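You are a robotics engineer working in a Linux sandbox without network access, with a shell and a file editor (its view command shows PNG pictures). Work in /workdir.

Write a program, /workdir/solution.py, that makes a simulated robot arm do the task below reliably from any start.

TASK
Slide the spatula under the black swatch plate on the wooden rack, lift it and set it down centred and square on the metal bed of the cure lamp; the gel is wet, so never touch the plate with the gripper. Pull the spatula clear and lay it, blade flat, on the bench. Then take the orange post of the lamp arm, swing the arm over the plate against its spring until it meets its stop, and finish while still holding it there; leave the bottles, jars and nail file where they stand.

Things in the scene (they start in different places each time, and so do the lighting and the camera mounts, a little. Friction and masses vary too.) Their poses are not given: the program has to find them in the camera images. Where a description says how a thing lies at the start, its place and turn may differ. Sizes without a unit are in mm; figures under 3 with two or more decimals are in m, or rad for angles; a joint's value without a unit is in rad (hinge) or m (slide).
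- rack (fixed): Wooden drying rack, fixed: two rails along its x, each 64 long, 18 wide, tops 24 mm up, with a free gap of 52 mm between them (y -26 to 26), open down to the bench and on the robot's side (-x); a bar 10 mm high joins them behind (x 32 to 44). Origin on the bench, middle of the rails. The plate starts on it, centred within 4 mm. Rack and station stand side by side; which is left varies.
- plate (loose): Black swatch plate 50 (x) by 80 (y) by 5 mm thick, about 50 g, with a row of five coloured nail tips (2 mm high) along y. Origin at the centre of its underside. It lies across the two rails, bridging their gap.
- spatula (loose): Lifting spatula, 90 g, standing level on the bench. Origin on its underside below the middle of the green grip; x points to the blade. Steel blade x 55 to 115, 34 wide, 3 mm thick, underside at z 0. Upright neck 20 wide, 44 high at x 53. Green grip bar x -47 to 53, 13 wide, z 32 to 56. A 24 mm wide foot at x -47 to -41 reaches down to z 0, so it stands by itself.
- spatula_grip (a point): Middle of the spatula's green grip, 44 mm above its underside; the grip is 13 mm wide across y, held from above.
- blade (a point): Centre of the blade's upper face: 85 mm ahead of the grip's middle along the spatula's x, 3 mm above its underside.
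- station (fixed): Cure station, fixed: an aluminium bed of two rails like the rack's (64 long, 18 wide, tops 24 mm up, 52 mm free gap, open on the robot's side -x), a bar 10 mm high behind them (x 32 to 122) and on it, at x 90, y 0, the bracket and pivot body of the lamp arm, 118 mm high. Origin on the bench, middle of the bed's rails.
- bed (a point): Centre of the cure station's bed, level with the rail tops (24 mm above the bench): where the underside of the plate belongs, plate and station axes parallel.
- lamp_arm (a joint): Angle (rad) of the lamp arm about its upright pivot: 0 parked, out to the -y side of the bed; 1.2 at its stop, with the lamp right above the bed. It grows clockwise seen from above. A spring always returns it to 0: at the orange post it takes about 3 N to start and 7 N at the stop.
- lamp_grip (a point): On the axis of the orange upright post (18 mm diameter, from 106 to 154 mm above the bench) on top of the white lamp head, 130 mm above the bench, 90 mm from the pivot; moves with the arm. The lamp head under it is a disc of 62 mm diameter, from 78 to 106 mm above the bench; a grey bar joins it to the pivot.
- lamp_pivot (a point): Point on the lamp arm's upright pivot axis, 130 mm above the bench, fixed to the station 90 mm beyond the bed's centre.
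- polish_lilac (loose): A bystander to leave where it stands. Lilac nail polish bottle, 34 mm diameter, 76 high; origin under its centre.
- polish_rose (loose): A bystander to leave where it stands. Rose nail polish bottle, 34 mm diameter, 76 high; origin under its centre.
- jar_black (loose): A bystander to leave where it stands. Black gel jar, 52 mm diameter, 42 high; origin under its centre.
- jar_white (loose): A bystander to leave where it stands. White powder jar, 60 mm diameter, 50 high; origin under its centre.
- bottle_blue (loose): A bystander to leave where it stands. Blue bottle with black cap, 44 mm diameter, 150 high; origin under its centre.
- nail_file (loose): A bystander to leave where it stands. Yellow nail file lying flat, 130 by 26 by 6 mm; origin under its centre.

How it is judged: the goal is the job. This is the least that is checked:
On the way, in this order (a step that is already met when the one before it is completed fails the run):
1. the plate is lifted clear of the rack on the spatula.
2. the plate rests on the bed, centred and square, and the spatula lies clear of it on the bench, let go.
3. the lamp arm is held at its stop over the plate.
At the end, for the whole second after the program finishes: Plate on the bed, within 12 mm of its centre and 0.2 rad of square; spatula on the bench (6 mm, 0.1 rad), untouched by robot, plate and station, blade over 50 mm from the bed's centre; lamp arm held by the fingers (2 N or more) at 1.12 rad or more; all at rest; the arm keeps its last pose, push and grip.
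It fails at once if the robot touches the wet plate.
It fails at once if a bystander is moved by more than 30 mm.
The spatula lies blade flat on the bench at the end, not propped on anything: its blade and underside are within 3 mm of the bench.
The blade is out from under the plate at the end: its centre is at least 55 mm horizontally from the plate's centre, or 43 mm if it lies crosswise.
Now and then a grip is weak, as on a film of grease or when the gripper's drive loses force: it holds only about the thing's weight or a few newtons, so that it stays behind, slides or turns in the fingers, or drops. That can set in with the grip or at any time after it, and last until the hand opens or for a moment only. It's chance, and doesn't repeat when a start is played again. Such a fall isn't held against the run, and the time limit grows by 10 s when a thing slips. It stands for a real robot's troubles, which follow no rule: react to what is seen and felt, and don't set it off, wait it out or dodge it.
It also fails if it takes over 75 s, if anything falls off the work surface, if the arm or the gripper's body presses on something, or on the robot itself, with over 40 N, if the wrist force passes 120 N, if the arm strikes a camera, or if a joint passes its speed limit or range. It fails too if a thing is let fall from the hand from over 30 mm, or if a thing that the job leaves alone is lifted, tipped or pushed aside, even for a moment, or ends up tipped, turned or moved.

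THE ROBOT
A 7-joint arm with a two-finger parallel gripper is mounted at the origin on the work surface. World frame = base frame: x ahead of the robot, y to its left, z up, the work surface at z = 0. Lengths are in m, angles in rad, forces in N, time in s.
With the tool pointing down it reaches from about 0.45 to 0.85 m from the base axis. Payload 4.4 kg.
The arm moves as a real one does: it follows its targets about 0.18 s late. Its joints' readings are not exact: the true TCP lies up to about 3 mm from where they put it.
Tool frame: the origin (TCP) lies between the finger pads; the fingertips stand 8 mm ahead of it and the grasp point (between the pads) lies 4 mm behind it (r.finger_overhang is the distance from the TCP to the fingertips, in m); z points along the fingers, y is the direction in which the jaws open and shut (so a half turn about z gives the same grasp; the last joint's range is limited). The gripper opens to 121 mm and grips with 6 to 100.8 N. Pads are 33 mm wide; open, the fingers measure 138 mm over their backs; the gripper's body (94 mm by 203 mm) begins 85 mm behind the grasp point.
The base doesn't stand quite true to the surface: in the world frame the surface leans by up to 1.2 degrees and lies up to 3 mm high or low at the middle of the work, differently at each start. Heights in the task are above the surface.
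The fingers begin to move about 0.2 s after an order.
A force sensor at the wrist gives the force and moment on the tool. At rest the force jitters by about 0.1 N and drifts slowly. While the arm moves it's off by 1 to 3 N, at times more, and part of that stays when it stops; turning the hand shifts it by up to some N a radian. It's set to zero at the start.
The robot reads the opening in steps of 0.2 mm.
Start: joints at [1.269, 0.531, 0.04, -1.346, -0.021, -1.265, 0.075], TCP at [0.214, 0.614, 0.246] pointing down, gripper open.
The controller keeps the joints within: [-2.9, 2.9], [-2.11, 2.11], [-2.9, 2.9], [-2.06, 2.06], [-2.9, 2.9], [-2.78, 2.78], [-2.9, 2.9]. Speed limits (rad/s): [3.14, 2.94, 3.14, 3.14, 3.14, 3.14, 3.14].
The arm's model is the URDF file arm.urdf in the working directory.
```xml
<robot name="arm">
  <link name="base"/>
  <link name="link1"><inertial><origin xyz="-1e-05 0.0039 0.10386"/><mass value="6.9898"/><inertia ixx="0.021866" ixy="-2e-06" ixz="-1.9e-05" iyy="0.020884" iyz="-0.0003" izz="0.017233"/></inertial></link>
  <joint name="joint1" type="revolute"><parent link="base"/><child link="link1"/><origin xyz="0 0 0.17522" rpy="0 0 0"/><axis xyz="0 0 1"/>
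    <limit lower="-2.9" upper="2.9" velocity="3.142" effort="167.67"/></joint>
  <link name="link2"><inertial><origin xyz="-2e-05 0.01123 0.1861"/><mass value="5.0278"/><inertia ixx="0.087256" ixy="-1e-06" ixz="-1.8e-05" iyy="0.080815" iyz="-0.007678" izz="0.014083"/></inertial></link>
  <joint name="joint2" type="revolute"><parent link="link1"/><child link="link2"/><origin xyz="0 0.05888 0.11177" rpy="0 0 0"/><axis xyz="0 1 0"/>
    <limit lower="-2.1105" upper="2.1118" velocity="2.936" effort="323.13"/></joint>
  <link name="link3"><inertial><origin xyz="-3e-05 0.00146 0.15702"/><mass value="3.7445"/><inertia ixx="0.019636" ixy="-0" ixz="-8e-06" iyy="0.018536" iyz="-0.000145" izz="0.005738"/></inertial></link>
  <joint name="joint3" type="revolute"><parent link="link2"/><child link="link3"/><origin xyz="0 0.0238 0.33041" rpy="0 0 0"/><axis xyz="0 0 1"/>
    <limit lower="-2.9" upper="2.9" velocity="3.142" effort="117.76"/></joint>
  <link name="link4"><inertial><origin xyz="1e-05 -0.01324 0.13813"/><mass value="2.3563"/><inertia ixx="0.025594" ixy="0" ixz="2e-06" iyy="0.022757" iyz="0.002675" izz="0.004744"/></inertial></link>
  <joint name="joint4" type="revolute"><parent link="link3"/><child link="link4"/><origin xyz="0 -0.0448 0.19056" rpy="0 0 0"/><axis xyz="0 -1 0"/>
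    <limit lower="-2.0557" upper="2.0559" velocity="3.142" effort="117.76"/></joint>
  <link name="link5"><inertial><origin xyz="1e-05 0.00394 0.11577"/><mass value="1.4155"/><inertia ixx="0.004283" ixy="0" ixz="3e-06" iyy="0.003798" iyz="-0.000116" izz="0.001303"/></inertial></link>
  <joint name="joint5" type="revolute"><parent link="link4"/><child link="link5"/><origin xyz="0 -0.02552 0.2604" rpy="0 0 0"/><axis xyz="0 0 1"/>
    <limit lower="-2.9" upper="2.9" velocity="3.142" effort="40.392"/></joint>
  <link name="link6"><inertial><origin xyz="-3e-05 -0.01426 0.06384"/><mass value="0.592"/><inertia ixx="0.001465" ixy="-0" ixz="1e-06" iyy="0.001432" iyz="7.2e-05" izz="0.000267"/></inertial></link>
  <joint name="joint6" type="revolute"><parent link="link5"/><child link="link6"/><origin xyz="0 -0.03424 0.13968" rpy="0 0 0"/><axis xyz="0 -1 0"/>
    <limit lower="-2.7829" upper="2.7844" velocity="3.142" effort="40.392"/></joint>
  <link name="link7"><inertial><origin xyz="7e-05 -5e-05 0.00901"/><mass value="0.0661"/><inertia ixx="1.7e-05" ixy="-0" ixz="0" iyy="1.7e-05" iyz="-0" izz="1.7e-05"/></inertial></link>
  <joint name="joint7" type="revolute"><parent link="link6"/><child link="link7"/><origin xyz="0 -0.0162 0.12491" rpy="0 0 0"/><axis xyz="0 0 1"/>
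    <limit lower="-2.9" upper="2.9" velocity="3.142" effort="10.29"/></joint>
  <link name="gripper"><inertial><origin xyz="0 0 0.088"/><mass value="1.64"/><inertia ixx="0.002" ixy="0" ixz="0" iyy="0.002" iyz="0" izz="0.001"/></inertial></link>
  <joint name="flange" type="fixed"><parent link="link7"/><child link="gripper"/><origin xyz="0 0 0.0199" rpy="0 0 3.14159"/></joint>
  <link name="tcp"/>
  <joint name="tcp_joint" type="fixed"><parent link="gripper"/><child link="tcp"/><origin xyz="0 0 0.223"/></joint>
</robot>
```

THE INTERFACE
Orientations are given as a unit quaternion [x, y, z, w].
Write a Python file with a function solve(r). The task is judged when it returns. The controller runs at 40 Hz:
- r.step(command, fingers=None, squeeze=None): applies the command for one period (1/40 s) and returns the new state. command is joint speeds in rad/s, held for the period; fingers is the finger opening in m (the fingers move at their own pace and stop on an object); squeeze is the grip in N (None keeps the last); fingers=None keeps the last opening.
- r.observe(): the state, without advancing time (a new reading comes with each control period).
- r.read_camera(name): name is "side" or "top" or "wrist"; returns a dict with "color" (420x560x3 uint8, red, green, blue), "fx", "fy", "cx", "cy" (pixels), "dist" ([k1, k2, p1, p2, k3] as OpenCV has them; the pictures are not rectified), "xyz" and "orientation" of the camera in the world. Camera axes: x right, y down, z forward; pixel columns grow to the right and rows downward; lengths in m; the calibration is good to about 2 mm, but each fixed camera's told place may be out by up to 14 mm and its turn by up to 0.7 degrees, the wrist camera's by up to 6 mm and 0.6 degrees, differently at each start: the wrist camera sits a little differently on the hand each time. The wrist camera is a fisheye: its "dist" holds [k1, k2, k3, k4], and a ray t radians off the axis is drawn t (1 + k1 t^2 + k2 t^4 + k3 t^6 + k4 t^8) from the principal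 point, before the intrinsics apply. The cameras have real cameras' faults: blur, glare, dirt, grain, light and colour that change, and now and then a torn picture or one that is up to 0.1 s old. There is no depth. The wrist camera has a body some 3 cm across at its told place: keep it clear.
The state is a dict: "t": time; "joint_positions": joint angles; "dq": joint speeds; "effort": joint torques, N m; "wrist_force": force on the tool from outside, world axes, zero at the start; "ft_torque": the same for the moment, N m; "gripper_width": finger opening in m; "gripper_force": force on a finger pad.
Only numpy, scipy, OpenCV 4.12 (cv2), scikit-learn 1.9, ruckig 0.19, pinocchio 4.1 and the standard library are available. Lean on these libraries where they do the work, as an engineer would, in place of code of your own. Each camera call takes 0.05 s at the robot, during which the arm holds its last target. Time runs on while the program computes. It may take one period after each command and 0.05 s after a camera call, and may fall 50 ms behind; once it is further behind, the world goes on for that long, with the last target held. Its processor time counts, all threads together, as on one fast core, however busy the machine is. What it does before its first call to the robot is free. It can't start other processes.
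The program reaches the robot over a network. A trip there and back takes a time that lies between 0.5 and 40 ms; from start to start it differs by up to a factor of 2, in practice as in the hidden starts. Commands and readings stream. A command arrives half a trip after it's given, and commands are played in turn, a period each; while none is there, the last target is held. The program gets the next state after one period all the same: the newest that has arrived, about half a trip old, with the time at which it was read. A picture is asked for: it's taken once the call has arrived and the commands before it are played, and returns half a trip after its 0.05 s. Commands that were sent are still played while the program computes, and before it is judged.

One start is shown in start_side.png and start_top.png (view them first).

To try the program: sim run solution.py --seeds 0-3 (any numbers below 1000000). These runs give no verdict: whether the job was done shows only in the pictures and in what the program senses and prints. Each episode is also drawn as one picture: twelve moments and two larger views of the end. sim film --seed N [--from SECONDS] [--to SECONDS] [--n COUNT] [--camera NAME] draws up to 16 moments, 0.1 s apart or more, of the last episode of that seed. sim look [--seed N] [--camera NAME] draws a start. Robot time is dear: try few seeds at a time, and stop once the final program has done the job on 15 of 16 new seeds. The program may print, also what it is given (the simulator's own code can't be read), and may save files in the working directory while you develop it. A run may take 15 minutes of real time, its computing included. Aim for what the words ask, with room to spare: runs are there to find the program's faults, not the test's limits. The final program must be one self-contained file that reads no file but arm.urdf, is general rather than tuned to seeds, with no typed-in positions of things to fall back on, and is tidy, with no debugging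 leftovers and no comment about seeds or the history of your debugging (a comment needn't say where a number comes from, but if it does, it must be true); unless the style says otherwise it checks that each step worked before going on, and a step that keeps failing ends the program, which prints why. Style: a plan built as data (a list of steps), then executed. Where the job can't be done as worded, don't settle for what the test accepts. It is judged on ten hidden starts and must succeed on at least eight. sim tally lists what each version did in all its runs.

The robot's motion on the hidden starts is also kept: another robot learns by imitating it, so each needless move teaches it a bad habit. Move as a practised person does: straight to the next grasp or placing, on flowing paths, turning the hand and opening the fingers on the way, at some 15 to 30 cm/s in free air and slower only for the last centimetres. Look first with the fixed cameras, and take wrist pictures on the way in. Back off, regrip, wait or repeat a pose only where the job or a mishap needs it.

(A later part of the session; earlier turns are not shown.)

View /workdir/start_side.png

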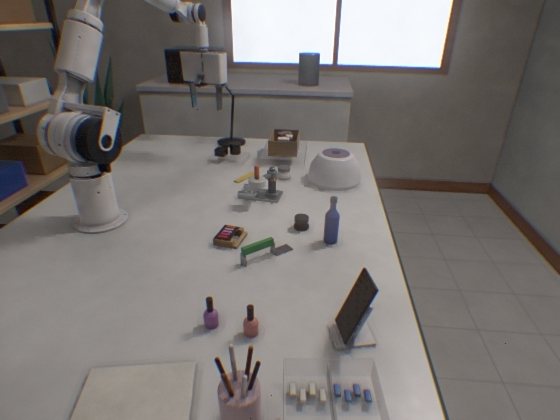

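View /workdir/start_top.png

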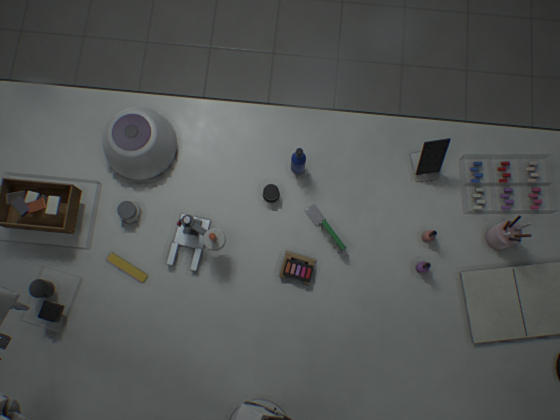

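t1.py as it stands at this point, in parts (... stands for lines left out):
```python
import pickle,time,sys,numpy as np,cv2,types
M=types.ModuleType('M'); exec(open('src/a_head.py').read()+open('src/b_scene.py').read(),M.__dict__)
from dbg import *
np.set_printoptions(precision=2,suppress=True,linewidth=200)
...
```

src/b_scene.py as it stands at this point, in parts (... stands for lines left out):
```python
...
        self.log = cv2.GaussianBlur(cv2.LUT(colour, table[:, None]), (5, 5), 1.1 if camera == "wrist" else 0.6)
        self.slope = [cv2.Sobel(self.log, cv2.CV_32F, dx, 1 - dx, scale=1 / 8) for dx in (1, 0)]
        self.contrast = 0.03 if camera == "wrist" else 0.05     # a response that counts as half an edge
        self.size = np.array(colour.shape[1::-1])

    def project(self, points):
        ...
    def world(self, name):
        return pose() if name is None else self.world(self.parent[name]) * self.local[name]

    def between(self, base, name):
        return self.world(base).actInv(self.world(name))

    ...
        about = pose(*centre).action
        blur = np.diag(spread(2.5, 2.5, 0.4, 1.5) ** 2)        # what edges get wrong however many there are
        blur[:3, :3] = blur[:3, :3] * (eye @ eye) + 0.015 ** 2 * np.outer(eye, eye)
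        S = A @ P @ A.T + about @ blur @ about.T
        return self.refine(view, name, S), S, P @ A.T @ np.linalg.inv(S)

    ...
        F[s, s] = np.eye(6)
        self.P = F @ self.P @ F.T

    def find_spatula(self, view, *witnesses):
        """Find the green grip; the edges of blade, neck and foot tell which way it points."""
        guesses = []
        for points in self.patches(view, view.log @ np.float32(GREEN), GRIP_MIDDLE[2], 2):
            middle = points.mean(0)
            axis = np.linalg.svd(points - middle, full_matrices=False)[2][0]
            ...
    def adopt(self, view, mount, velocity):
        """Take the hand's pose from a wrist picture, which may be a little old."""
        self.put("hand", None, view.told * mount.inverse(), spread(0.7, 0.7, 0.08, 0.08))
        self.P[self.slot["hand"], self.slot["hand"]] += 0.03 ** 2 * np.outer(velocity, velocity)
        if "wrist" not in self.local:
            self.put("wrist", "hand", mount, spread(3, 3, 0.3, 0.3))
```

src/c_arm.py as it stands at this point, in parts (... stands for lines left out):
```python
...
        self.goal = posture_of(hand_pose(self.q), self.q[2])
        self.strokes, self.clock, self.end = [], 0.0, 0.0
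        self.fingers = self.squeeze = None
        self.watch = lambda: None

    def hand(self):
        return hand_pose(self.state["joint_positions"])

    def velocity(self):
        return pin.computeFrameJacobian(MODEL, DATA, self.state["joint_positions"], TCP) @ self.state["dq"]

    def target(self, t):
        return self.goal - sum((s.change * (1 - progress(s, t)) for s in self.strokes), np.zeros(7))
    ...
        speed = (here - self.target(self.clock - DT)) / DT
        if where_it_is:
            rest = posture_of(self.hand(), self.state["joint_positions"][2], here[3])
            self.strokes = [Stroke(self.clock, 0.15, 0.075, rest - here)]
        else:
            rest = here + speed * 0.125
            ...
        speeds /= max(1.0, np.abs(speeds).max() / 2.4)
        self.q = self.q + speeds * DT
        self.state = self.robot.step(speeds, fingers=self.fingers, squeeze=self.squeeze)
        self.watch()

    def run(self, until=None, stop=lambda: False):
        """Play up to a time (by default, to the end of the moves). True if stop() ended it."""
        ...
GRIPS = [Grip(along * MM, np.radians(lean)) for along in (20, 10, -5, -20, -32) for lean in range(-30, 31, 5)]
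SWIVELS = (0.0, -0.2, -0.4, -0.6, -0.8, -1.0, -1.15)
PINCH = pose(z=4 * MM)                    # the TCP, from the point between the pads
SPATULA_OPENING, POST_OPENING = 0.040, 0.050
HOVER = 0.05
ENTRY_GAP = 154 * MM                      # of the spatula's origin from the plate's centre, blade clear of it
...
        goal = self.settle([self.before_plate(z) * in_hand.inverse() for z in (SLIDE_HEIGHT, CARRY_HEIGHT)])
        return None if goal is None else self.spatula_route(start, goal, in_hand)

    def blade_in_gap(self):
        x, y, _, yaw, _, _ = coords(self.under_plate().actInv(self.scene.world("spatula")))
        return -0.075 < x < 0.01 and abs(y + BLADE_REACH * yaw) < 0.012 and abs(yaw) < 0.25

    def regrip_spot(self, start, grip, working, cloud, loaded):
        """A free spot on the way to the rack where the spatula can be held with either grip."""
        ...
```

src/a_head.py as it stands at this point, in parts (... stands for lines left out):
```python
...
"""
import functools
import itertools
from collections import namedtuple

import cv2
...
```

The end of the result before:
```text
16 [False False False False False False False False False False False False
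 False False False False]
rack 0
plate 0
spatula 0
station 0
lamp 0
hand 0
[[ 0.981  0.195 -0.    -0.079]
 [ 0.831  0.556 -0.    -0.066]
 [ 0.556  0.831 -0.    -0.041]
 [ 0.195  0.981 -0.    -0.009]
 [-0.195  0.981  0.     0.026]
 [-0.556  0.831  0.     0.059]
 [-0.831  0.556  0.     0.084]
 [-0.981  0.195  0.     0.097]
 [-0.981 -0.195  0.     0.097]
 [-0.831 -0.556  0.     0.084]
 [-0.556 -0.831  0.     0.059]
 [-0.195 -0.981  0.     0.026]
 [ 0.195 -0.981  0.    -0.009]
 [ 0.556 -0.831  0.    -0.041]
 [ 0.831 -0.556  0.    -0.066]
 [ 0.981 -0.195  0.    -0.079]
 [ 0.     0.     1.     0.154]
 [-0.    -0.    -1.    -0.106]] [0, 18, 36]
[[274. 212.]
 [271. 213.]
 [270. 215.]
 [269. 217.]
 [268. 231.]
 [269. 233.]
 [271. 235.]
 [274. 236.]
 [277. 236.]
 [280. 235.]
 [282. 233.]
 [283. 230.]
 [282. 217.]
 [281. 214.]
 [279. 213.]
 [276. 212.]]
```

```bash
cd /workdir; python - <<'E'
def sub(f,*pairs):
    s=open(f).read()
    for a,b in pairs:
        assert s.count(a)==1,(f,a,s.count(a)); s=s.replace(a,b)
    open(f,'w').write(s)
def between(f,a,b,new):
    s=open(f).read(); i=s.index(a); j=s.index(b,i) if b else len(s); open(f,'w').write(s[:i]+new+s[j:])
B,C,D='src/b_scene.py','src/c_arm.py','src/d_job.py'
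sub(B,('''        self.size = np.array''','''        self.smear = 0.0                   # how far things may be smeared by the camera's motion
        self.size = np.array'''),
('''        S = A @ P @ A.T + about''','''        if not self.in_hand(name):
            blur[:3, :3] += view.smear ** 2 * np.eye(3)
        S = A @ P @ A.T + about'''),
('''    def between(self''','''    def in_hand(self, name):
        return name == "hand" or (name is not None and self.in_hand(self.parent[name]))

    def between(self'''),
('''+= 0.03 ** 2 * np.outer(velocity, velocity)
''','''+= 0.04 ** 2 * np.outer(velocity, velocity)
        view.smear = 0.015 * np.linalg.norm(velocity[:3] + np.cross(velocity[3:], [0.1, 0, 0.05]))
'''),
('''    def find_spatula(self, view, *witnesses):
        """Find the green grip; the edges of blade, neck and foot tell which way it points."""
        guesses = []
''','''    def find_spatula(self, view, *witnesses, expected=()):
        """Find the green grip; the edges of blade, neck and foot tell which way it points."""
        guesses = list(expected)
'''),
('''    def survey(self''','''    def find_plate(self, view):
        """After a mishap: is the plate on the bed, on the rack or on the blade? True if it is found."""
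        last = self.parent["plate"], self.local["plate"]
        for support, rest in (("station", pose(z=RAIL_TOP)), ("rack", pose(z=RAIL_TOP)),
                              ("spatula", pose(x=BLADE_REACH, z=BLADE_TOP))):
            P, frames = self.P.copy(), dict(self.local)
            self.put("plate", support, rest, spread(8, 0.3, 1, 0.3))
            turns = [rest * pose(yaw=yaw) for yaw in np.arange(-0.6, 0.65, 0.1)]
            scores = []
            for self.local["plate"] in turns:
                scores.append(self.rate(view, "plate", 8, True))
            self.local["plate"] = turns[np.argmax(scores)]
            self.loosen("plate", spread(0, 0, 4, 0))
            if self.measure(view, "plate", 0.55):
                x, y, _ = self.local["plate"].translation - rest.translation
                if abs(x) < 0.026 and abs(y) < 0.015:
                    return True
            self.P, self.local = P, frames
            self.parent["plate"] = last[0]
        return False

    def survey(self'''))
sub(B,('last = self.parent["plate"], self.local["plate"]','last = self.parent["plate"]'),('= last[0]','= last'))
sub(C,('''        self.watch = lambda: None
''','''        self.watch = lambda: None
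        self.recent = deque([self.state], 4)
'''),
('''        return pin.computeFrameJacobian(MODEL, DATA, self.state["joint_positions"], TCP) @ self.state["dq"]
''','''        """The hand's twist over the last tenth of a second."""
        speeds = np.mean([state["dq"] for state in self.recent], 0)
        return pin.computeFrameJacobian(MODEL, DATA, self.state["joint_positions"], TCP) @ speeds
'''),
('''        self.watch()
''','''        self.recent.append(self.state)
        self.watch()
'''),
('Stroke(self.clock, 0.15, 0.075, rest - here)','Stroke(self.clock, 0.07, 0.035, rest - here)'),
('''    def blade_in_gap(self):
        x, y, _, yaw, _, _ = coords(self.under_plate().actInv(self.scene.world("spatula")))
        return -0.075 < x < 0.01 and abs(y + BLADE_REACH * yaw) < 0.012 and abs(yaw) < 0.25
''','''    def blade_in_gap(self, support=None):
        """Is the blade between the rails (by default those that bear the plate), or lined up before them?"""
        x, y, _, yaw, _, _ = coords(self.scene.between(support or self.scene.parent["plate"], "spatula"))
        return -0.165 < x < -0.075 and abs(y + BLADE_REACH * yaw) < 0.011 and abs(yaw) < 0.25

    def landing(self, start):
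        """The nearest posture, at the present height, below which the held spatula can stand."""
        scene = self.scene
        if self.blade_in_gap("rack") or self.blade_in_gap("station"):
            return start
        loaded = scene.in_hand("plate")
        bodies = self.carried(scene.local["spatula"], loaded)
        cloud = scene.obstacles("spatula", *["plate"] * loaded)
        height = scene.between("bench", "spatula").translation[2]
        for radius in np.arange(0, 0.2, 0.02):
            for angle in np.arange(0, 2 * np.pi, np.pi / 4) if radius else (0,):
                above = moved(start, -radius * np.cos(angle), radius * np.sin(angle))
                down = [moved(above, z=-z) for z in np.linspace(0, height, 5)]
                if gaps(down, bodies, cloud).min() > 0.01 and in_range(joints_for(down[-1]), 0.03):
                    return above
        return start
'''))
sub('src/a_head.py',('import namedtuple','import deque, namedtuple'))
sub(D,('''SQUEEZE = 70.0
''','''Hold = namedtuple("Hold", "name width opening squeeze hover")
SPATULA = Hold("spatula", 0.013, SPATULA_OPENING, 70.0, HOVER)
POST = Hold("lamp", 0.018, 0.050, 30.0, 0.045)
'''),('TIME_LIMIT = 72.0\n','TRIES = 4\n'),
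('''        self.held = None                  # the width of what the fingers hold''','''        self.held = None                  # the Hold that the fingers should have'''),
('self.mount = self.regrip_spot = None','self.mount = self.regrip_spot = self.post_grip = None'),
('state["gripper_width"] - self.held)','state["gripper_width"] - self.held.width)'),
('''np.linalg.norm(slip) < 0.006''','''np.linalg.norm(slip) < 0.008'''),
('''                view = self.picture("wrist")
        return''','''                view = self.picture("wrist")
        return'''),
('''reach_and_close(self, name, hand, posture, opening, width, hover):''','''reach_and_close(self, hold, hand, posture):'''),
('''        arm.fingers, arm.squeeze = opening, SQUEEZE
''','''        name, _, opening, _, hover = hold
        arm.fingers = opening
'''),
('''        if route[-1].speed < FREE or len(route) > 1:
            self.look(ends[-2] + 0.05 if route[-1].speed < FREE else ends[-1] - 0.4)
            arm.correct(aim())
''','''        if route[-1].speed < FREE:        # it ends with a descent
            self.look(ends[-2] + 0.05)
            arm.correct(aim())
'''),
('''        self.close(name, width)

''','''        self.close(hold)

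'''),
('self.close("spatula", 0.013)','self.close(SPATULA)'),
('self.reach_and_close("spatula", hand, posture, SPATULA_OPENING, 0.013, HOVER)','self.reach_and_close(SPATULA, hand, posture)'),
('''        self.reach_and_close("lamp", hand, posture, POST_OPENING, 0.018, 0.045)
''','''        self.reach_and_close(POST, hand, posture)
        self.post_grip = pose(*POST_MIDDLE) * pose(z=0.002) * DOWN * PINCH
'''),
('''            return self.scene.world("lamp") * pose(*POST_MIDDLE) * pose(z=0.002) * DOWN * PINCH
''','''            # A little to the side it swings to, so that closing does not press it against its rest.
            return self.scene.world("lamp") * pose(y=0.002) * HAND_ON_POST
'''))
sub(D,('''        self.post_grip = pose(*POST_MIDDLE) * pose(z=0.002) * DOWN * PINCH
''',''),(' = self.post_grip',''),
('TRIES = 4\n','TRIES = 4\n'),
('''BUMP = ''','''HAND_ON_POST = pose(*POST_MIDDLE) * pose(z=2 * MM) * DOWN * PINCH
BUMP = '''))
sub(C,('SPATULA_OPENING, POST_OPENING = 0.040, 0.050','SPATULA_OPENING = 0.040'))
between(D,'    def close(','    # -------- what is known','''    def close(self, hold):
        arm = self.arm
        arm.run(arm.end - 0.1)
        arm.fingers, arm.squeeze, self.force_limit = 0.0, hold.squeeze, PRESS
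        arm.run(arm.end + 1.0, lambda: arm.state["gripper_force"] > 0.6 * hold.squeeze)
        if abs(arm.state["gripper_width"] - hold.width) > 0.002:
            raise StepFailed(f"the fingers did not close on the {hold.name}")
        self.held, self.weak_for = hold, 0.0

    def open(self, opening):
        self.held, self.arm.fingers = None, opening
        self.arm.run(self.arm.clock + 1.0, lambda: self.arm.state["gripper_width"] > opening - 0.012)

    def lower_until_felt(self, posture, speed, lead=0.0):
        """True if the bench pushed back before the posture was reached."""
        arm = self.arm
        arm.follow(Via(posture, speed, lead))
        free = arm.state["wrist_force"][2]
        felt = arm.run(arm.end + LAG, lambda: arm.state["wrist_force"][2] > free + 3)
        if felt:
            arm.halt(where_it_is=True)
        return felt

    def standing(self, height):
        """The posture that holds the spatula level, at a height above the bench, below where the moves end."""
        bench = self.scene.world("bench")
        x, y, _, yaw, _, _ = coords(bench.actInv(hand_at(self.arm.goal) * self.scene.local["spatula"]))
        return self.holding(bench * pose(x, y, height, yaw))

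    def stand_spatula(self, lead):
        """Lower the spatula from where the moves end until the bench bears it, and let go."""
        self.arm.follow(Via(self.standing(0.0025), CLOSE_IN, lead))
        self.arm.run(self.arm.end - 0.15)
        self.force_limit = PRESS
        if not self.lower_until_felt(self.standing(-0.009), 0.012, 0.2):
            raise Slipped("the bench was not felt")
        self.let_go()

    def let_go(self):
        self.note_hand(self.arm.hand())
        self.scene.attach("spatula", "bench", spread(1, 0.2, 1, 0.1), z=0, pitch=0, roll=0)
        self.open(SPATULA_OPENING)

''')
sub(D,('TRIES = 4\n','PRESS = 60.0                              # the same while contact is meant\nTRIES = 4\n'),
('''        return self.arm.follow(route[0]._replace(lead=lead), *route[1:])
''','''        ends = self.arm.follow(route[0]._replace(lead=lead), *route[1:])
        self.arm.run(self.arm.clock + 0.3)             # out of any contact that was meant
        self.force_limit = BUMP
        return ends
'''),
('''            self.must_see(["plate"], arm.end - 0.1)
        else:''','''            self.must_see(["plate"], arm.end - 0.1)
            self.force_limit = BUMP
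        else:'''))
between(D,'    def swing_lamp','Step = namedtuple','''    def lamp_angle(self, hand):
        """The angle of the lamp arm, if this hand holds the post."""
        x, y, _ = (self.scene.world("station") * PIVOT).actInv(hand).translation
        return LAMP_STOP - np.arctan2(-y, -x)

    def swing_lamp(self):
        """Lead the post round the pivot, yielding along the arm, until the stop pushes back."""
        arm, station = self.arm, self.scene.world("station")
        arm.run()
        start = self.lamp_angle(hand_at(arm.goal))
        grip = (station * lamp_at(start)).actInv(hand_at(arm.goal))
        at_stop = self.planner.settle([station * lamp_at(LAMP_STOP + 0.1) * grip])
        if at_stop is None:
            raise StepFailed("the stop is out of reach")
        swivel, give = arm.goal[6], 0.0

        def lead_to(angle):
            """One period; returns the push against the swing."""
            nonlocal give
            lamp = station * lamp_at(angle)
            along, across, _ = lamp.rotation.T @ arm.state["wrist_force"]
            give += DT * 0.0005 * (along - np.clip(along, -3, 3))
            share = min(1.0, (angle - start) / max(LAMP_STOP - start, 0.3))
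            arm.goal = self.posture(lamp * pose(x=give) * grip, swivel + share * (at_stop[6] - swivel))
            arm.command(arm.goal)
            return -across

        # A quick sweep that runs out into a creep for the last few mm.
        angle, creep, left = start, 0.06, LAMP_STOP - 0.06 - start
        if left > 0.05:
            sweep = Stroke(0.0, 0.9 + 0.6 * left, 0.45, left - creep * 0.45)
            for t in np.arange(DT, sweep.duration, DT):
                angle = start + sweep.change * progress(sweep, t) + creep * max(0.0, t + 0.45 - sweep.duration)
                lead_to(angle)
        while lead_to(angle) < AT_STOP:
            angle += creep * DT
            if angle > LAMP_STOP + 0.1:
                raise StepFailed("the stop was not felt")
        angle -= creep * LAG * 0.5
        for _ in range(20):
            angle += np.clip(0.005 * (AT_STOP + 2 - lead_to(angle)), -creep, creep) * DT
        push = np.mean([lead_to(angle) for _ in range(8)])
        if self.lamp_angle(arm.hand()) < LAMP_STOP - 0.06 or push < AT_STOP - 3:
            raise StepFailed("the lamp arm is not at its stop")

    # -------- mishaps

    def recover(self):
        """Put down whatever is left in the hand and find out how things lie now."""
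        arm, scene = self.arm, self.scene
        held, self.held, self.regrip_spot, self.force_limit = self.held, None, None, PRESS
        if "spatula" not in scene.local:
            return
        where = arm.hand()
        arm.run(max(arm.end, arm.clock + 0.15))
        empty = arm.state["gripper_width"] < 0.009
        if held is POST and not empty:
            self.open(POST.width + 0.018)
            self.close(POST)
            return
        if scene.parent["spatula"] == "hand":
            if not empty:
                self.put_down_slipping()
            self.note_hand(where if empty else arm.hand())
            scene.attach("spatula", "bench", spread(5, 0.2, 3, 0.1), z=0, pitch=0, roll=0)
            self.open(SPATULA_OPENING)
            self.find_again(near=not empty and arm.state["gripper_width"] > 0.02)
        else:
            self.open(max(arm.fingers, SPATULA_OPENING))
            arm.follow(Via(backed(arm.goal, HOVER), CARRY, 0.0))
            if self.spatula_in_use():
                self.find_again(near=True)
            else:
                arm.run(arm.end + 0.3)

    def put_down_slipping(self):
        """The blade may be hanging low: lower it until felt, then ease the grip so that it settles flat."""
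        arm = self.arm
        self.note_hand(hand_at(arm.goal))
        arm.follow(Via(self.planner.landing(arm.goal), CLOSE_IN, 0.0))
        arm.run(arm.end - 0.1)
        if self.lower_until_felt(self.standing(0.004), 0.05, 0.1):
            arm.squeeze = 6.0
            arm.run(arm.clock + 0.3)
            arm.follow(Via(self.standing(0.001), 0.03, 0.0))
            if arm.run(arm.end + LAG, lambda: np.linalg.norm(arm.state["wrist_force"]) > BUMP):
                arm.halt(where_it_is=True)
        else:
            self.lower_until_felt(self.standing(-0.003), 0.012)

    def find_again(self, near):
        """Find the spatula, and the plate if it was near: from here, else from higher and higher up."""
        arm, scene = self.arm, self.scene
        expected = scene.local["spatula"]
        for height in ((0.0,) if near else ()) + (0.16, 0.26, 0.3):
            if height:
                self.travel([Via(self.lookout(scene.world("bench") * expected, height), CARRY, 0.0)])
            arm.run(max(arm.end + 0.1, arm.clock + 0.1))
            view = self.picture("wrist")
            scene.find_spatula(view, expected=[expected])
            scene.loosen("spatula", spread(2, 1, 2, 2))
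            if scene.measure(view, "spatula", 0.45):
                plate_near = scene.parent["plate"] == "spatula" or \\
                    np.linalg.norm(scene.between("spatula", "plate").translation) < 0.17
                if not plate_near or scene.find_plate(view):
                    return
        raise StepFailed("the spatula or the plate is not lying where it can be taken up")

    def lookout(self, spatula, height):
        """A posture from which the wrist camera sees a place, and which is reached by going mainly up."""
        here = self.arm.goal
        x, y, z = spatula.translation
        share = 0.0 if height < 0.2 else 1.0
        return here + [share * (x - here[0]), share * (y - here[1]), max(0.0, z + height - here[2]), 0, 0, 0, 0]


''')
sub(D,('TRIES = 4\n','AT_STOP = 12.0                            # N against the swing: well above what the spring gives\nTRIES = 4\n'),
('Job.take_post, lambda job: True','Job.take_post, lambda job: job.held is not POST'))
between(D,'def solve(r)',None,'''def solve(r):
    job, names = Job(r), [step.name for step in PLAN]
    index, failures, mishap = 0, [], False
    while index < len(PLAN):
        step = PLAN[index]
        try:
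            if mishap:
                job.recover()
                index, mishap = names.index(step.retry_from), False
                continue
            if step.needed(job):
                step.act(job)
            index += 1
        except StepFailed as why:
            print(f"{job.arm.state['t']:.1f} s: could not {step.name}: {why}")
            failures.append(step.name)
            mishap = True
            if failures.count(step.name) == TRIES:
                print(f"giving up: '{step.name}' failed {TRIES} times")
                return
    print(f"{job.arm.state['t']:.1f} s: done")
''')
E
./run.sh 4-7; python show.py 4 | tail -8;  python show.py 4 f 17 30 3
```

```text
seed 4: ran (32.32 s, 0.26 s of it while the program computed)
  peaks : {'wrist_N': 18.16, 'joint_speed': 0.49}
    21.3 s: could not swing the lamp to its stop: the stop was not felt
    22.0 s: could not swing the lamp to its stop: the fingers did not close on the lamp
    30.4 s: could not swing the lamp to its stop: the stop was not felt
    31.0 s: could not swing the lamp to its stop: the fingers did not close on the lamp
    giving up: 'swing the lamp to its stop' failed 4 times
seed 5: ran (25.96 s, 0.34 s of it while the program computed)
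  peaks : {'wrist_N': 26.92, 'joint_speed': 0.46}
    24.6 s: done
seed 6: ran (32.82 s, 0.29 s of it while the program computed)
  peaks : {'wrist_N': 17.58, 'joint_speed': 0.5}
    21.8 s: could not swing the lamp to its stop: the stop was not felt
    22.4 s: could not swing the lamp to its stop: the fingers did not close on the lamp
    30.9 s: could not swing the lamp to its stop: the stop was not felt
    31.5 s: could not swing the lamp to its stop: the fingers did not close on the lamp
    giving up: 'swing the lamp to its stop' failed 4 times
seed 7: ran (23.02 s, 0.24 s of it while the program computed)
  peaks : {'wrist_N': 16.66, 'joint_speed': 0.49}
    21.7 s: done
seed 4 drawn, picture: /workdir/pics/film_39_4.png
seed 5 drawn, picture: /workdir/pics/film_39_5.png
seed 6 drawn, picture: /workdir/pics/film_39_6.png
seed 7 drawn, picture: /workdir/pics/film_39_7.png
4 run
22.11 open: F [ -4.4 -20.7   3.5] spatula by hand [ 581.7 -197.9   82.5  -12.1  -20.2   -0.5]
23.41 == take the post F [-0.   0.9  0. ] w 40.0 goal [ 583.3 -191.3  175.2  -12.1    0.    -0.1    0. ]
24.87 look#15 v0.07 pla 0.67/1 rac 0.49/4 lam 0.61/4 sta 0.54/1 spa 0.59/0 | plate sta [ 2.2 -0.7  0.1] bench [-3.   0.1 -0. ] cam [ 1.3  2.2 -3.6]
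        correct [ 0.  -0.1 -0.2  0.   0.   0. ]
26.12 == swing the lamp to its stop F [ 2.1 -1.8  1. ] w 17.5 goal [ 626.8 -290.7  125.1   61.8    0.1    0.1    0. ]
30.37 == recover F [-2.2 -8.3  7.4] w 17.5 goal [ 583.5 -191.5  125.1  -12.1    0.1   -0.1    0. ]
30.52 open: F [-1.5 -9.7  7. ] spatula by hand [ 581.5 -199.2   82.7  -11.9  -20.2   -0.5]
31.02 end F [ 4.4 -5.8 -0.2] 2.786758169531822 0.035865999999999995
17.03 [ 626.79 -290.6   125.3 ] [ 627.34 -291.    126.52] [-0.08 -0.    0.22] [-0.    0.01 -0.  ] 21.3 0.0
17.11 [ 626.75 -290.57  125.29] [ 627.9  -291.36  126.51] [ 2.52 -1.13  0.98] [-0.18 -0.42  0.06] 17.5 30.0
17.18 [ 626.21 -290.26  125.29] [ 627.89 -291.36  126.51] [ 2.21 -0.89  1.36] [-0.19 -0.39  0.05] 17.5 30.0
17.26 [ 624.55 -289.29  125.29] [ 627.81 -291.33  126.47] [ 2.28 -0.68  4.83] [-0.09 -0.37  0.09] 17.5 30.0
17.33 [ 621.51 -287.38  125.29] [ 627.27 -291.05  126.44] [2.9  1.27 9.18] [ 0.3  -0.49  0.16] 17.5 30.0
17.41 [ 617.28 -284.4   125.3 ] [ 625.88 -290.27  126.44] [ 3.22  1.97 10.54] [ 0.6  -0.54  0.23] 17.5 30.0
17.48 [ 612.41 -280.48  125.3 ] [ 623.27 -288.68  126.47] [ 3.34  2.12 10.65] [ 0.6  -0.52  0.27] 17.5 30.0
17.56 [ 607.58 -275.98  125.3 ] [ 619.6  -286.22  126.51] [ 2.46  2.07 10.88] [ 0.4  -0.43  0.28] 17.5 30.0
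17.63 [ 603.09 -271.15  125.3 ] [ 615.24 -282.94  126.57] [1.94 0.   9.75] [ 0.19 -0.36  0.29] 17.5 30.0
17.71 [ 598.98 -265.99  125.3 ] [ 610.64 -279.01  126.62] [1.96 0.29 9.34] [ 0.02 -0.29  0.3 ] 17.5 30.0
17.78 [ 595.23 -260.56  125.29] [ 606.14 -274.6   126.67] [1.76 0.03 9.42] [-0.06 -0.26  0.32] 17.5 30.0
17.86 [ 591.9  -254.87  125.29] [ 601.88 -269.8   126.72] [ 0.87 -0.53  9.23] [-0.15 -0.18  0.35] 17.5 30.0
17.93 [ 588.99 -248.95  125.29] [ 597.92 -264.65  126.75] [0.37 0.02 9.72] [-0.22 -0.09  0.38] 17.5 30.0
18.01 [ 586.52 -242.83  125.28] [ 594.32 -259.2   126.78] [ 0.25 -0.79 10.19] [-0.29  0.01  0.41] 17.5 30.0
18.08 [ 584.5  -236.55  125.28] [ 591.11 -253.49  126.81] [ 0.02 -1.38 10.56] [-0.36  0.12  0.43] 17.5 30.0
18.16 [ 582.95 -230.13  125.27] [ 588.31 -247.55  126.82] [-0.83 -0.61 10.86] [-0.41  0.26  0.46] 17.5 30.0
18.23 [ 581.85 -223.41  125.27] [ 585.94 -241.41  126.83] [-1.3  -1.17 11.07] [-0.44  0.39  0.49] 17.5 30.0
18.31 [ 581.25 -217.02  125.26] [ 584.01 -235.06  126.84] [-2.93 -1.35 11.11] [-0.46  0.55  0.51] 17.5 30.0
18.38 [ 581.14 -211.88  125.26] [ 582.53 -228.57  126.84] [-3.36 -0.88 11.89] [-0.49  0.68  0.51] 17.5 30.0
18.46 [ 581.2  -208.4   125.25] [ 581.59 -222.4   126.84] [-3.93 -0.45 12.48] [-0.53  0.77  0.49] 17.5 30.0
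18.53 [ 581.29 -206.51  125.25] [ 581.1  -217.14  126.83] [-3.22 -0.88 12.16] [-0.59  0.81  0.47] 17.5 30.0
18.61 [ 581.31 -205.73  125.25] [ 580.95 -213.16  126.81] [-3.55 -0.59 12.53] [-0.62  0.83  0.45] 17.5 30.0
18.68 [ 581.31 -205.45  125.25] [ 580.93 -210.54  126.8 ] [-3.86 -0.29 12.76] [-0.6   0.83  0.46] 17.5 30.0
18.76 [ 581.33 -205.05  125.25] [ 580.96 -209.02  126.79] [-3.46 -0.3  13.35] [-0.54  0.82  0.48] 17.5 30.0
18.83 [ 581.34 -204.64  125.25] [ 580.98 -208.14  126.79] [-3.24 -0.17 13.48] [-0.48  0.8   0.51] 17.5 30.0
18.91 [ 581.36 -204.24  125.25] [ 581.01 -207.53  126.78] [-3.27 -0.09 13.84] [-0.44  0.8   0.54] 17.5 30.0
18.98 [ 581.39 -203.83  125.25] [ 580.99 -207.12  126.77] [-3.25 -0.77 13.74] [-0.53  0.8   0.48] 17.5 30.0
19.06 [ 581.42 -203.43  125.25] [ 581.01 -206.71  126.77] [-3.28 -0.34 13.66] [-0.49  0.79  0.5 ] 17.5 30.0
19.13 [ 581.45 -203.02  125.25] [ 581.03 -206.3   126.77] [-3.33 -0.24 13.45] [-0.47  0.8   0.51] 17.5 30.0
19.21 [ 581.48 -202.62  125.25] [ 581.06 -205.88  126.77] [-3.4  -0.29 13.78] [-0.48  0.8   0.5 ] 17.5 30.0
19.28 [ 581.52 -202.21  125.25] [ 581.08 -205.46  126.76] [-3.34 -0.33 13.65] [-0.46  0.8   0.51] 17.5 30.0
19.36 [ 581.55 -201.81  125.25] [ 581.11 -205.05  126.76] [-3.41 -0.17 13.78] [-0.48  0.81  0.52] 17.5 30.0
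19.43 [ 581.59 -201.41  125.25] [ 581.14 -204.65  126.76] [-3.35 -0.23 13.7 ] [-0.47  0.8   0.5 ] 17.5 30.0
19.51 [ 581.62 -201.    125.25] [ 581.17 -204.24  126.76] [-3.46 -0.21 13.82] [-0.46  0.82  0.51] 17.5 30.0
19.58 [ 581.66 -200.6   125.25] [ 581.21 -203.83  126.76] [-3.37 -0.23 13.82] [-0.46  0.82  0.51] 17.5 30.0
19.66 [ 581.71 -200.19  125.24] [ 581.24 -203.43  126.75] [-3.39 -0.08 13.89] [-0.45  0.81  0.51] 17.5 30.0
19.73 [ 581.75 -199.79  125.24] [ 581.28 -203.02  126.76] [-3.47 -0.19 13.78] [-0.46  0.82  0.51] 17.5 30.0
19.81 [ 581.79 -199.39  125.24] [ 581.31 -202.61  126.75] [-3.49  0.1  13.87] [-0.46  0.83  0.51] 17.5 30.0
19.88 [ 581.83 -198.98  125.24] [ 581.36 -202.2   126.75] [-3.28 -0.27 13.89] [-0.46  0.83  0.52] 17.5 30.0
19.96 [ 581.88 -198.58  125.24] [ 581.4  -201.8   126.74] [-3.42 -0.04 13.85] [-0.46  0.83  0.51] 17.5 30.0
20.03 [ 581.94 -198.17  125.24] [ 581.44 -201.39  126.75] [-3.16 -0.09 13.78] [-0.46  0.82  0.52] 17.5 30.0
20.11 [ 581.99 -197.77  125.24] [ 581.49 -200.99  126.74] [-3.31 -0.01 13.65] [-0.46  0.83  0.51] 17.5 30.0
20.18 [ 582.05 -197.37  125.24] [ 581.54 -200.58  126.75] [-3.27 -0.1  13.93] [-0.46  0.84  0.51] 17.5 30.0
20.26 [ 582.11 -196.97  125.24] [ 581.58 -200.18  126.74] [-3.3   0.02 13.89] [-0.45  0.83  0.52] 17.5 30.0
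20.33 [ 582.17 -196.57  125.24] [ 581.64 -199.77  126.74] [-3.38 -0.06 13.96] [-0.46  0.83  0.52] 17.5 30.0
20.41 [ 582.23 -196.16  125.24] [ 581.68 -199.36  126.73] [-3.16  0.01 13.85] [-0.46  0.85  0.51] 17.5 30.0
20.48 [ 582.3  -195.76  125.24] [ 581.76 -199.14  126.74] [-3.57 -1.5  13.19] [-0.76  0.91  0.48] 17.5 30.0
20.56 [ 582.37 -195.36  125.24] [ 581.8  -199.12  126.75] [-3.24 -2.08 12.82] [-0.88  0.85  0.49] 17.5 30.0
20.63 [ 582.45 -194.96  125.24] [ 581.84 -199.09  126.76] [-3.1  -2.83 12.43] [-1.07  0.77  0.48] 17.5 30.0
20.71 [ 582.53 -194.56  125.24] [ 581.88 -199.05  126.76] [-2.9  -3.75 11.96] [-1.24  0.7   0.49] 17.5 30.0
20.78 [ 582.61 -194.17  125.24] [ 581.93 -199.02  126.77] [-2.79 -4.43 11.4 ] [-1.43  0.69  0.49] 17.5 30.0
20.86 [ 582.69 -193.77  125.24] [ 581.97 -198.99  126.76] [-2.83 -5.14 11.11] [-1.6   0.66  0.51] 17.5 30.0
20.93 [ 582.77 -193.37  125.24] [ 582.04 -198.98  126.78] [-2.57 -6.38 10.42] [-1.83  0.66  0.44] 17.5 30.0
21.01 [ 582.86 -192.97  125.24] [ 582.07 -198.96  126.77] [-2.86 -6.77  9.86] [-1.94  0.65  0.46] 17.5 30.0
21.08 [ 582.95 -192.58  125.24] [ 582.11 -198.93  126.78] [-2.45 -7.52  9.54] [-2.13  0.56  0.46] 17.5 30.0
21.16 [ 583.04 -192.18  125.24] [ 582.15 -198.9   126.78] [-2.39 -8.42  9.35] [-2.29  0.56  0.47] 17.5 30.0
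21.23 [ 583.13 -191.78  125.23] [ 582.22 -198.88  126.79] [-2.2  -9.32  8.8 ] [-2.51  0.57  0.43] 17.5 30.0
21.31 [ 583.22 -191.39  125.23] [ 582.26 -198.86  126.79] [ -2.02 -10.01   8.41] [-2.65  0.55  0.44] 17.5 30.0
21.38 [ 583.22 -191.39  125.23] [ 582.29 -198.83  126.79] [ -1.78 -10.73   7.86] [-2.82  0.46  0.46] 17.5 30.0
21.46 [ 583.22 -191.39  125.23] [ 582.32 -198.83  126.79] [ -1.86 -11.13   7.6 ] [-2.91  0.47  0.46] 17.5 30.0
21.53 [ 583.22 -191.39  125.23] [ 582.35 -198.83  126.79] [ -1.75 -11.37   7.48] [-2.95  0.43  0.43] 17.5 30.0
21.61 [ 583.22 -191.39  125.23] [ 582.35 -198.82  126.8 ] [ -1.79 -11.46   7.31] [-2.98  0.42  0.44] 17.5 30.0
21.68 [ 583.22 -191.39  125.23] [ 582.55 -198.84  126.8 ] [  1.54 -11.06   5.68] [-2.72 -0.11 -0.  ] 18.2 5.3
21.76 [ 583.22 -191.39  125.23] [ 583.26 -197.79  126.66] [ 2.96 -5.47  3.48] [-1.68 -0.8   0.06] 26.6 3.2
21.83 [ 583.22 -191.39  125.23] [ 583.94 -197.19  126.61] [ 4.09 -5.69  1.82] [-1.64 -1.    0.08] 34.0 2.9
21.91 [ 583.22 -191.39  125.23] [ 584.06 -196.9   126.6 ] [ 4.28 -5.85  1.63] [-1.64 -1.04  0.1 ] 35.6 2.9
21.98 [ 583.22 -191.39  125.23] [ 584.05 -196.82  126.59] [ 3.11 -6.16  2.44] [-1.68 -0.72  0.06] 35.4 3.0
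22.06 [ 583.22 -191.39  125.23] [ 583.19 -196.67  126.49] [-2.67 -6.04  7.84] [-1.79  0.63 -0.03] 27.0 3.7
22.13 [ 583.22 -191.39  125.23] [ 582.17 -198.97  126.58] [  0.74 -12.82  -3.32] [-2.68 -0.27  0.12] 17.5 30.0
22.21 [ 583.22 -191.39  125.23] [ 582.19 -198.84  126.53] [ -0.35 -12.76   1.33] [-3.24  0.09  0.09] 17.5 30.0
22.28 [ 583.22 -191.39  125.23] [ 582.19 -198.84  126.53] [ -0.35 -12.85   1.2 ] [-3.25  0.08  0.08] 17.5 30.0
22.36 [ 583.22 -191.39  125.23] [ 582.42 -198.26  126.48] [ 2.3  -5.33  2.77] [-1.67 -0.47  0.02] 20.2 3.5
22.43 [ 583.22 -191.39  125.23] [ 583.18 -197.1   126.33] [ 4.13 -5.25  1.63] [-1.65 -0.98  0.09] 30.2 3.0
22.51 [ 583.22 -191.39  125.68] [ 583.57 -196.64  126.28] [ 4.36 -5.58  0.59] [-1.59 -1.02  0.09] 37.9 2.8
22.58 [ 583.22 -191.38  128.57] [ 583.61 -196.53  126.27] [ 4.25 -5.72  0.41] [-1.59 -1.01  0.1 ] 39.7 2.8
22.66 [ 583.22 -191.38  135.17] [ 583.43 -196.42  126.46] [ 3.52 -5.77 -4.05] [-1.52 -0.8   0.08] 40.0 2.9
22.73 [ 583.23 -191.37  145.01] [ 581.96 -195.97  128.21] [ 1.09 -5.91 -6.24] [-1.5  -0.31  0.03] 40.0 3.2
22.81 [ 583.24 -191.36  156.07] [ 580.56 -195.63  132.9 ] [-1.2  -5.71 -7.25] [-1.5   0.11 -0.01] 40.2 3.4
22.88 [ 583.25 -191.35  165.77] [ 580.01 -195.51  140.63] [-1.12 -6.44 -7.25] [-1.5   0.27 -0.03] 40.2 3.5
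22.96 [ 583.26 -191.34  172.16] [ 580.13 -195.57  150.09] [-1.12 -6.05 -7.03] [-1.53  0.33 -0.03] 40.2 3.5
23.03 [ 583.27 -191.34  174.86] [ 580.48 -195.67  159.2 ] [-1.38 -5.72 -6.13] [-1.55  0.35 -0.04] 40.2 3.5
23.11 [ 583.27 -191.34  175.22] [ 581.25 -195.18  166.43] [-0.53  0.54  0.72] [-0.05  0.02 -0.01] 40.0 0.0
23.18 [ 583.27 -191.34  175.22] [ 582.49 -193.49  171.18] [0.17 1.41 0.64] [ 0.03 -0.04 -0.02] 40.0 0.0
23.26 [ 583.27 -191.34  175.22] [ 583.03 -192.51  173.48] [0.07 1.07 0.65] [ 0.02 -0.02 -0.01] 40.0 0.0
23.33 [ 583.27 -191.34  175.22] [ 583.13 -191.99  174.36] [0.1  1.03 0.14] [ 0.01 -0.01 -0.01] 40.0 0.0
23.41 [ 583.27 -191.34  175.22] [ 583.2  -191.71  174.72] [-0.03  0.91  0.04] [ 0.01 -0.01 -0.02] 40.0 0.0
23.48 [ 583.55 -191.51  175.23] [ 583.3  -191.56  174.98] [-0.04  0.94  0.1 ] [ 0.   -0.02 -0.  ] 40.0 0.0
23.56 [ 585.41 -192.64  175.17] [ 583.48 -191.53  175.25] [-0.07  1.11 -0.14] [ 0.02 -0.   -0.01] 40.0 0.0
23.63 [ 590.   -195.45  175.03] [ 584.22 -191.71  175.92] [-0.45  1.06 -0.3 ] [ 0.03  0.03 -0.01] 40.6 0.0
23.71 [ 597.78 -200.15  174.8 ] [ 586.56 -192.39  176.73] [-0.72  1.18  0.06] [ 0.06  0.06 -0.02] 47.2 0.0
23.78 [ 608.3  -206.52  174.48] [ 590.96 -194.51  177.09] [-0.55  1.29  0.16] [ 0.06  0.07 -0.02] 49.5 0.0
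23.86 [ 620.4  -213.86  174.11] [ 597.8  -198.38  177.13] [-0.46  1.37 -0.01] [ 0.06  0.07 -0.01] 49.9 0.0
23.93 [ 632.75 -221.37  173.74] [ 607.02 -203.8   176.91] [-0.62  0.65 -0.64] [ 0.03  0.05 -0.02] 49.9 0.0
24.01 [ 644.06 -228.87  173.37] [ 617.86 -210.31  176.45] [-0.52  1.61  0.14] [ 0.02  0.01 -0.01] 49.9 0.0
24.08 [ 652.28 -236.38  172.99] [ 629.27 -217.39  175.78] [0.91 0.98 0.98] [ 0.01 -0.02 -0.01] 49.9 0.0
24.16 [ 656.08 -243.89  172.62] [ 639.86 -224.69  174.92] [1.38 1.09 0.06] [ 0.   -0.08 -0.01] 49.9 0.0
24.23 [ 655.34 -251.39  172.24] [ 648.08 -232.05  173.9 ] [ 0.98  0.93 -0.21] [ 0.   -0.1  -0.01] 49.9 0.0
24.31 [ 651.13 -258.9   171.87] [ 652.85 -239.33  172.92] [1.02 0.69 0.08] [ 0.01 -0.12 -0.02] 49.9 0.0
24.38 [ 645.44 -266.41  171.5 ] [ 653.83 -246.67  172.21] [ 0.75  0.67 -0.14] [ 0.02 -0.1  -0.  ] 49.9 0.0
24.46 [ 639.72 -273.83  171.13] [ 651.67 -254.19  171.95] [-0.06  0.89 -0.77] [ 0.05  0.05 -0.01] 49.9 0.0
24.53 [ 634.59 -280.49  170.79] [ 647.78 -261.78  171.92] [-0.3   0.73 -0.14] [-0.   -0.04  0.  ] 49.9 0.0
24.61 [ 630.64 -285.59  170.54] [ 642.99 -269.17  171.69] [-0.21  0.83 -0.71] [-0.02 -0.01  0.  ] 49.9 0.0
24.68 [ 628.18 -288.8   170.38] [ 638.27 -275.88  171.56] [-0.11  0.61 -0.59] [-0.03  0.01  0.01] 49.9 0.0
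24.76 [ 627.07 -290.25  170.31] [ 634.27 -281.37  171.48] [ 0.43 -0.21  0.22] [-0.05  0.02  0.  ] 49.9 0.0
24.89 [ 626.84 -290.55  170.29] [ 629.92 -287.23  171.33] [-0.46 -0.39  0.04] [-0.03  0.02  0.01] 49.9 0.0
24.97 [ 626.84 -290.57  169.88] [ 628.91 -288.58  171.23] [-0.41 -0.31 -0.07] [-0.02  0.02 -0.  ] 49.9 0.0
25.04 [ 626.85 -290.61  168.2 ] [ 628.44 -289.24  171.  ] [-0.15 -0.2   0.06] [-0.01  0.01  0.01] 49.9 0.0
25.12 [ 626.85 -290.66  164.7 ] [ 628.18 -289.57  170.49] [-0.02  0.13  0.08] [ 0.    0.01 -0.  ] 49.9 0.0
25.19 [ 626.84 -290.7   159.34] [ 628.15 -289.87  169.47] [-0.    0.28  0.56] [-0.01  0.   -0.01] 49.9 0.0
25.27 [ 626.83 -290.71  152.55] [ 628.16 -290.13  166.71] [0.08 0.4  0.57] [-0.01 -0.01  0.  ] 49.9 0.0
25.34 [ 626.81 -290.72  145.1 ] [ 628.01 -290.3   161.85] [0.04 0.06 0.11] [-0.01 -0.   -0.01] 49.9 0.0
25.42 [ 626.8  -290.72  137.99] [ 627.76 -290.38  155.42] [0.02 0.45 0.04] [ 0.01 -0.01 -0.  ] 49.9 0.0
25.49 [ 626.79 -290.73  132.12] [ 627.48 -290.51  148.29] [-0.53 -0.08 -0.11] [-0.01 -0.01  0.  ] 49.9 0.0
25.57 [ 626.79 -290.73  128.04] [ 627.24 -290.57  141.34] [ 0.16 -0.43 -0.25] [ 0.   -0.01  0.01] 49.9 0.0
25.64 [ 626.78 -290.74  125.86] [ 627.08 -290.6   135.37] [-0.03  0.09 -0.75] [-0.   -0.01 -0.01] 49.9 0.0
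25.72 [ 626.78 -290.74  125.15] [ 627.01 -290.64  130.95] [-0.05  0.13 -0.51] [ 0.   -0.01 -0.  ] 49.9 0.0
25.79 [ 626.78 -290.74  125.1 ] [ 627.05 -290.69  128.24] [-0.24  0.06 -0.28] [ 0.01 -0.   -0.  ] 49.9 0.0
25.87 [ 626.78 -290.74  125.1 ] [ 627.18 -290.77  126.96] [-0.04  0.04 -0.2 ] [ 0.   -0.01  0.01] 49.9 0.0
25.94 [ 626.78 -290.74  125.1 ] [ 627.33 -290.84  126.53] [0.06 0.1  0.26] [-0.01 -0.   -0.  ] 44.5 0.0
26.02 [ 626.78 -290.74  125.1 ] [ 627.44 -290.89  126.39] [-0.14  0.16  0.16] [-0.   -0.   -0.01] 33.4 0.0
26.09 [ 626.78 -290.74  125.1 ] [ 627.46 -290.9   126.3 ] [-0.04  0.14  0.17] [ 0.   -0.01 -0.01] 21.3 0.0
26.17 [ 626.74 -290.71  125.1 ] [ 628.02 -291.26  126.28] [ 2.69 -0.93  1.12] [-0.18 -0.43  0.06] 17.5 30.0
26.24 [ 626.2 -290.4  125.1] [ 628.01 -291.26  126.28] [ 2.43 -0.85  1.36] [-0.17 -0.4   0.06] 17.5 30.0
26.32 [ 624.54 -289.43  125.1 ] [ 627.93 -291.23  126.25] [ 2.18 -0.49  4.76] [-0.09 -0.38  0.1 ] 17.5 30.0
26.39 [ 621.5  -287.52  125.1 ] [ 627.39 -290.95  126.21] [2.51 1.05 8.91] [ 0.29 -0.5   0.15] 17.5 30.0
26.47 [ 617.27 -284.54  125.11] [ 625.99 -290.19  126.21] [ 3.13  3.11 10.25] [ 0.79 -0.64  0.23] 17.5 30.0
26.54 [ 612.4  -280.6   125.11] [ 623.38 -288.6   126.24] [ 3.16  2.76 10.45] [ 0.74 -0.59  0.27] 17.5 30.0
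26.62 [ 607.58 -276.1   125.12] [ 619.71 -286.14  126.28] [ 2.72  2.23 10.54] [ 0.52 -0.5   0.3 ] 17.5 30.0
26.69 [ 603.11 -271.25  125.12] [ 615.35 -282.86  126.34] [3.05 0.96 9.74] [ 0.3  -0.43  0.29] 17.5 30.0
26.77 [ 598.97 -266.11  125.12] [ 610.76 -278.93  126.4 ] [2.24 0.34 8.16] [ 0.11 -0.36  0.3 ] 17.5 30.0
26.84 [ 595.23 -260.68  125.12] [ 606.26 -274.53  126.44] [1.69 0.15 8.61] [ 0.03 -0.35  0.33] 17.5 30.0
26.92 [ 591.89 -254.99  125.12] [ 601.99 -269.74  126.49] [1.12 0.3  9.05] [-0.03 -0.3   0.36] 17.5 30.0
26.99 [ 588.97 -249.07  125.12] [ 598.05 -264.6   126.53] [0.82 0.54 9.16] [-0.08 -0.25  0.39] 17.5 30.0
27.07 [ 586.5  -242.96  125.12] [ 594.46 -259.18  126.56] [0.5  0.57 9.09] [-0.12 -0.18  0.43] 17.5 30.0
27.14 [ 584.48 -236.67  125.12] [ 591.25 -253.5   126.58] [-0.56  0.77  9.07] [-0.18 -0.08  0.46] 17.5 30.0
27.22 [ 582.93 -230.26  125.12] [ 588.47 -247.58  126.6 ] [ 0.04  0.54 10.02] [-0.2   0.02  0.5 ] 17.5 30.0
27.29 [ 581.83 -223.54  125.11] [ 586.1  -241.47  126.61] [-0.95  0.45 10.16] [-0.22  0.14  0.52] 17.5 30.0
27.37 [ 581.23 -217.15  125.11] [ 584.17 -235.17  126.62] [-1.25  0.82 10.42] [-0.24  0.28  0.56] 17.5 30.0
27.44 [ 581.11 -211.99  125.1 ] [ 582.68 -228.89  126.61] [-1.87 -0.41  9.7 ] [-0.37  0.34  0.52] 17.5 30.0
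27.52 [ 581.2  -208.49  125.1 ] [ 581.72 -222.76  126.61] [-2.17 -0.28 10.7 ] [-0.4   0.45  0.52] 17.5 30.0
27.59 [ 581.31 -206.59  125.1 ] [ 581.22 -217.5   126.6 ] [-2.6  -0.36 10.77] [-0.47  0.52  0.49] 17.5 30.0
27.67 [ 581.36 -205.81  125.1 ] [ 581.05 -213.56  126.59] [-2.68 -0.52 10.49] [-0.49  0.53  0.47] 17.5 30.0
27.74 [ 581.38 -205.53  125.1 ] [ 581.02 -210.94  126.58] [-2.42 -0.36 11.37] [-0.48  0.55  0.49] 17.5 30.0
27.82 [ 581.41 -205.13  125.1 ] [ 581.04 -209.42  126.57] [-2.35 -0.33 11.9 ] [-0.43  0.56  0.52] 17.5 30.0
27.89 [ 581.45 -204.73  125.1 ] [ 581.06 -208.53  126.56] [-2.42  0.17 12.29] [-0.36  0.57  0.54] 17.5 30.0
27.97 [ 581.48 -204.32  125.09] [ 581.05 -208.01  126.55] [-2.56 -0.27 12.05] [-0.45  0.57  0.49] 17.5 30.0
28.04 [ 581.52 -203.92  125.09] [ 581.06 -207.61  126.55] [-2.55 -0.1  12.08] [-0.37  0.57  0.55] 17.5 30.0
28.12 [ 581.56 -203.52  125.09] [ 581.08 -207.16  126.54] [-2.46  0.12 12.19] [-0.34  0.58  0.55] 17.5 30.0
28.19 [ 581.6  -203.12  125.09] [ 581.1  -206.73  126.54] [-2.54  0.16 12.2 ] [-0.33  0.59  0.55] 17.5 30.0
28.27 [ 581.64 -202.71  125.09] [ 581.12 -206.32  126.54] [-2.32  0.09 12.27] [-0.33  0.6   0.55] 17.5 30.0
28.34 [ 581.68 -202.31  125.09] [ 581.15 -205.9   126.54] [-2.46 -0.15 12.36] [-0.33  0.62  0.55] 17.5 30.0
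28.42 [ 581.73 -201.91  125.09] [ 581.17 -205.49  126.54] [-2.4   0.09 12.67] [-0.34  0.62  0.55] 17.5 30.0
28.49 [ 581.78 -201.51  125.09] [ 581.2  -205.09  126.54] [-2.61 -0.01 12.39] [-0.34  0.63  0.56] 17.5 30.0
28.57 [ 581.83 -201.11  125.09] [ 581.23 -204.69  126.54] [-2.73  0.04 12.59] [-0.33  0.65  0.57] 17.5 30.0
28.64 [ 581.88 -200.7   125.09] [ 581.26 -204.28  126.53] [-2.81 -0.01 12.83] [-0.33  0.65  0.56] 17.5 30.0
28.72 [ 581.93 -200.3   125.09] [ 581.29 -203.87  126.53] [-2.85 -0.15 12.67] [-0.34  0.67  0.56] 17.5 30.0
28.79 [ 581.99 -199.9   125.09] [ 581.33 -203.47  126.53] [-2.64  0.18 12.5 ] [-0.33  0.68  0.56] 17.5 30.0
28.87 [ 582.04 -199.5   125.09] [ 581.4  -203.11  126.53] [-2.91 -0.68 12.26] [-0.52  0.73  0.48] 17.5 30.0
28.94 [ 582.1  -199.1   125.09] [ 581.43 -202.84  126.53] [-2.81 -0.36 12.54] [-0.44  0.66  0.52] 17.5 30.0
29.02 [ 582.16 -198.7   125.09] [ 581.47 -202.45  126.53] [-2.71 -0.06 12.48] [-0.42  0.67  0.52] 17.5 30.0
29.09 [ 582.23 -198.3   125.09] [ 581.51 -202.05  126.53] [-2.73 -0.05 12.55] [-0.42  0.68  0.51] 17.5 30.0
29.17 [ 582.29 -197.9   125.09] [ 581.55 -201.64  126.53] [-2.88 -0.05 12.52] [-0.42  0.7   0.52] 17.5 30.0
29.24 [ 582.36 -197.5   125.09] [ 581.6  -201.23  126.52] [-2.87 -0.35 12.26] [-0.41  0.71  0.52] 17.5 30.0
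29.32 [ 582.42 -197.1   125.09] [ 581.64 -200.83  126.52] [-2.94 -0.46 12.52] [-0.42  0.72  0.53] 17.5 30.0
29.39 [ 582.49 -196.7   125.09] [ 581.69 -200.43  126.52] [-2.91 -0.08 12.7 ] [-0.42  0.72  0.53] 17.5 30.0
29.47 [ 582.56 -196.31  125.09] [ 581.74 -200.03  126.52] [-2.91 -0.12 12.62] [-0.41  0.74  0.53] 17.5 30.0
29.54 [ 582.64 -195.91  125.08] [ 581.79 -199.61  126.51] [-3.1  -0.12 12.59] [-0.42  0.76  0.53] 17.5 30.0
29.62 [ 582.71 -195.51  125.08] [ 581.84 -199.22  126.51] [-3.36  0.06 12.56] [-0.41  0.77  0.52] 17.5 30.0
29.69 [ 582.78 -195.11  125.08] [ 581.89 -199.15  126.52] [-2.84 -1.54 11.94] [-0.7   0.72  0.51] 17.5 30.0
29.77 [ 582.86 -194.71  125.08] [ 581.94 -199.12  126.52] [-2.88 -2.4  11.48] [-0.87  0.7   0.52] 17.5 30.0
29.84 [ 582.94 -194.32  125.08] [ 581.98 -199.09  126.53] [-2.82 -3.24 11.13] [-1.05  0.68  0.52] 17.5 30.0
29.92 [ 583.02 -193.92  125.08] [ 582.05 -199.07  126.53] [-1.65 -4.25  9.83] [-1.35  0.45  0.44] 17.5 30.0
29.99 [ 583.1  -193.52  125.08] [ 582.1  -199.05  126.54] [-2.39 -5.04 10.11] [-1.44  0.65  0.46] 17.5 30.0
```

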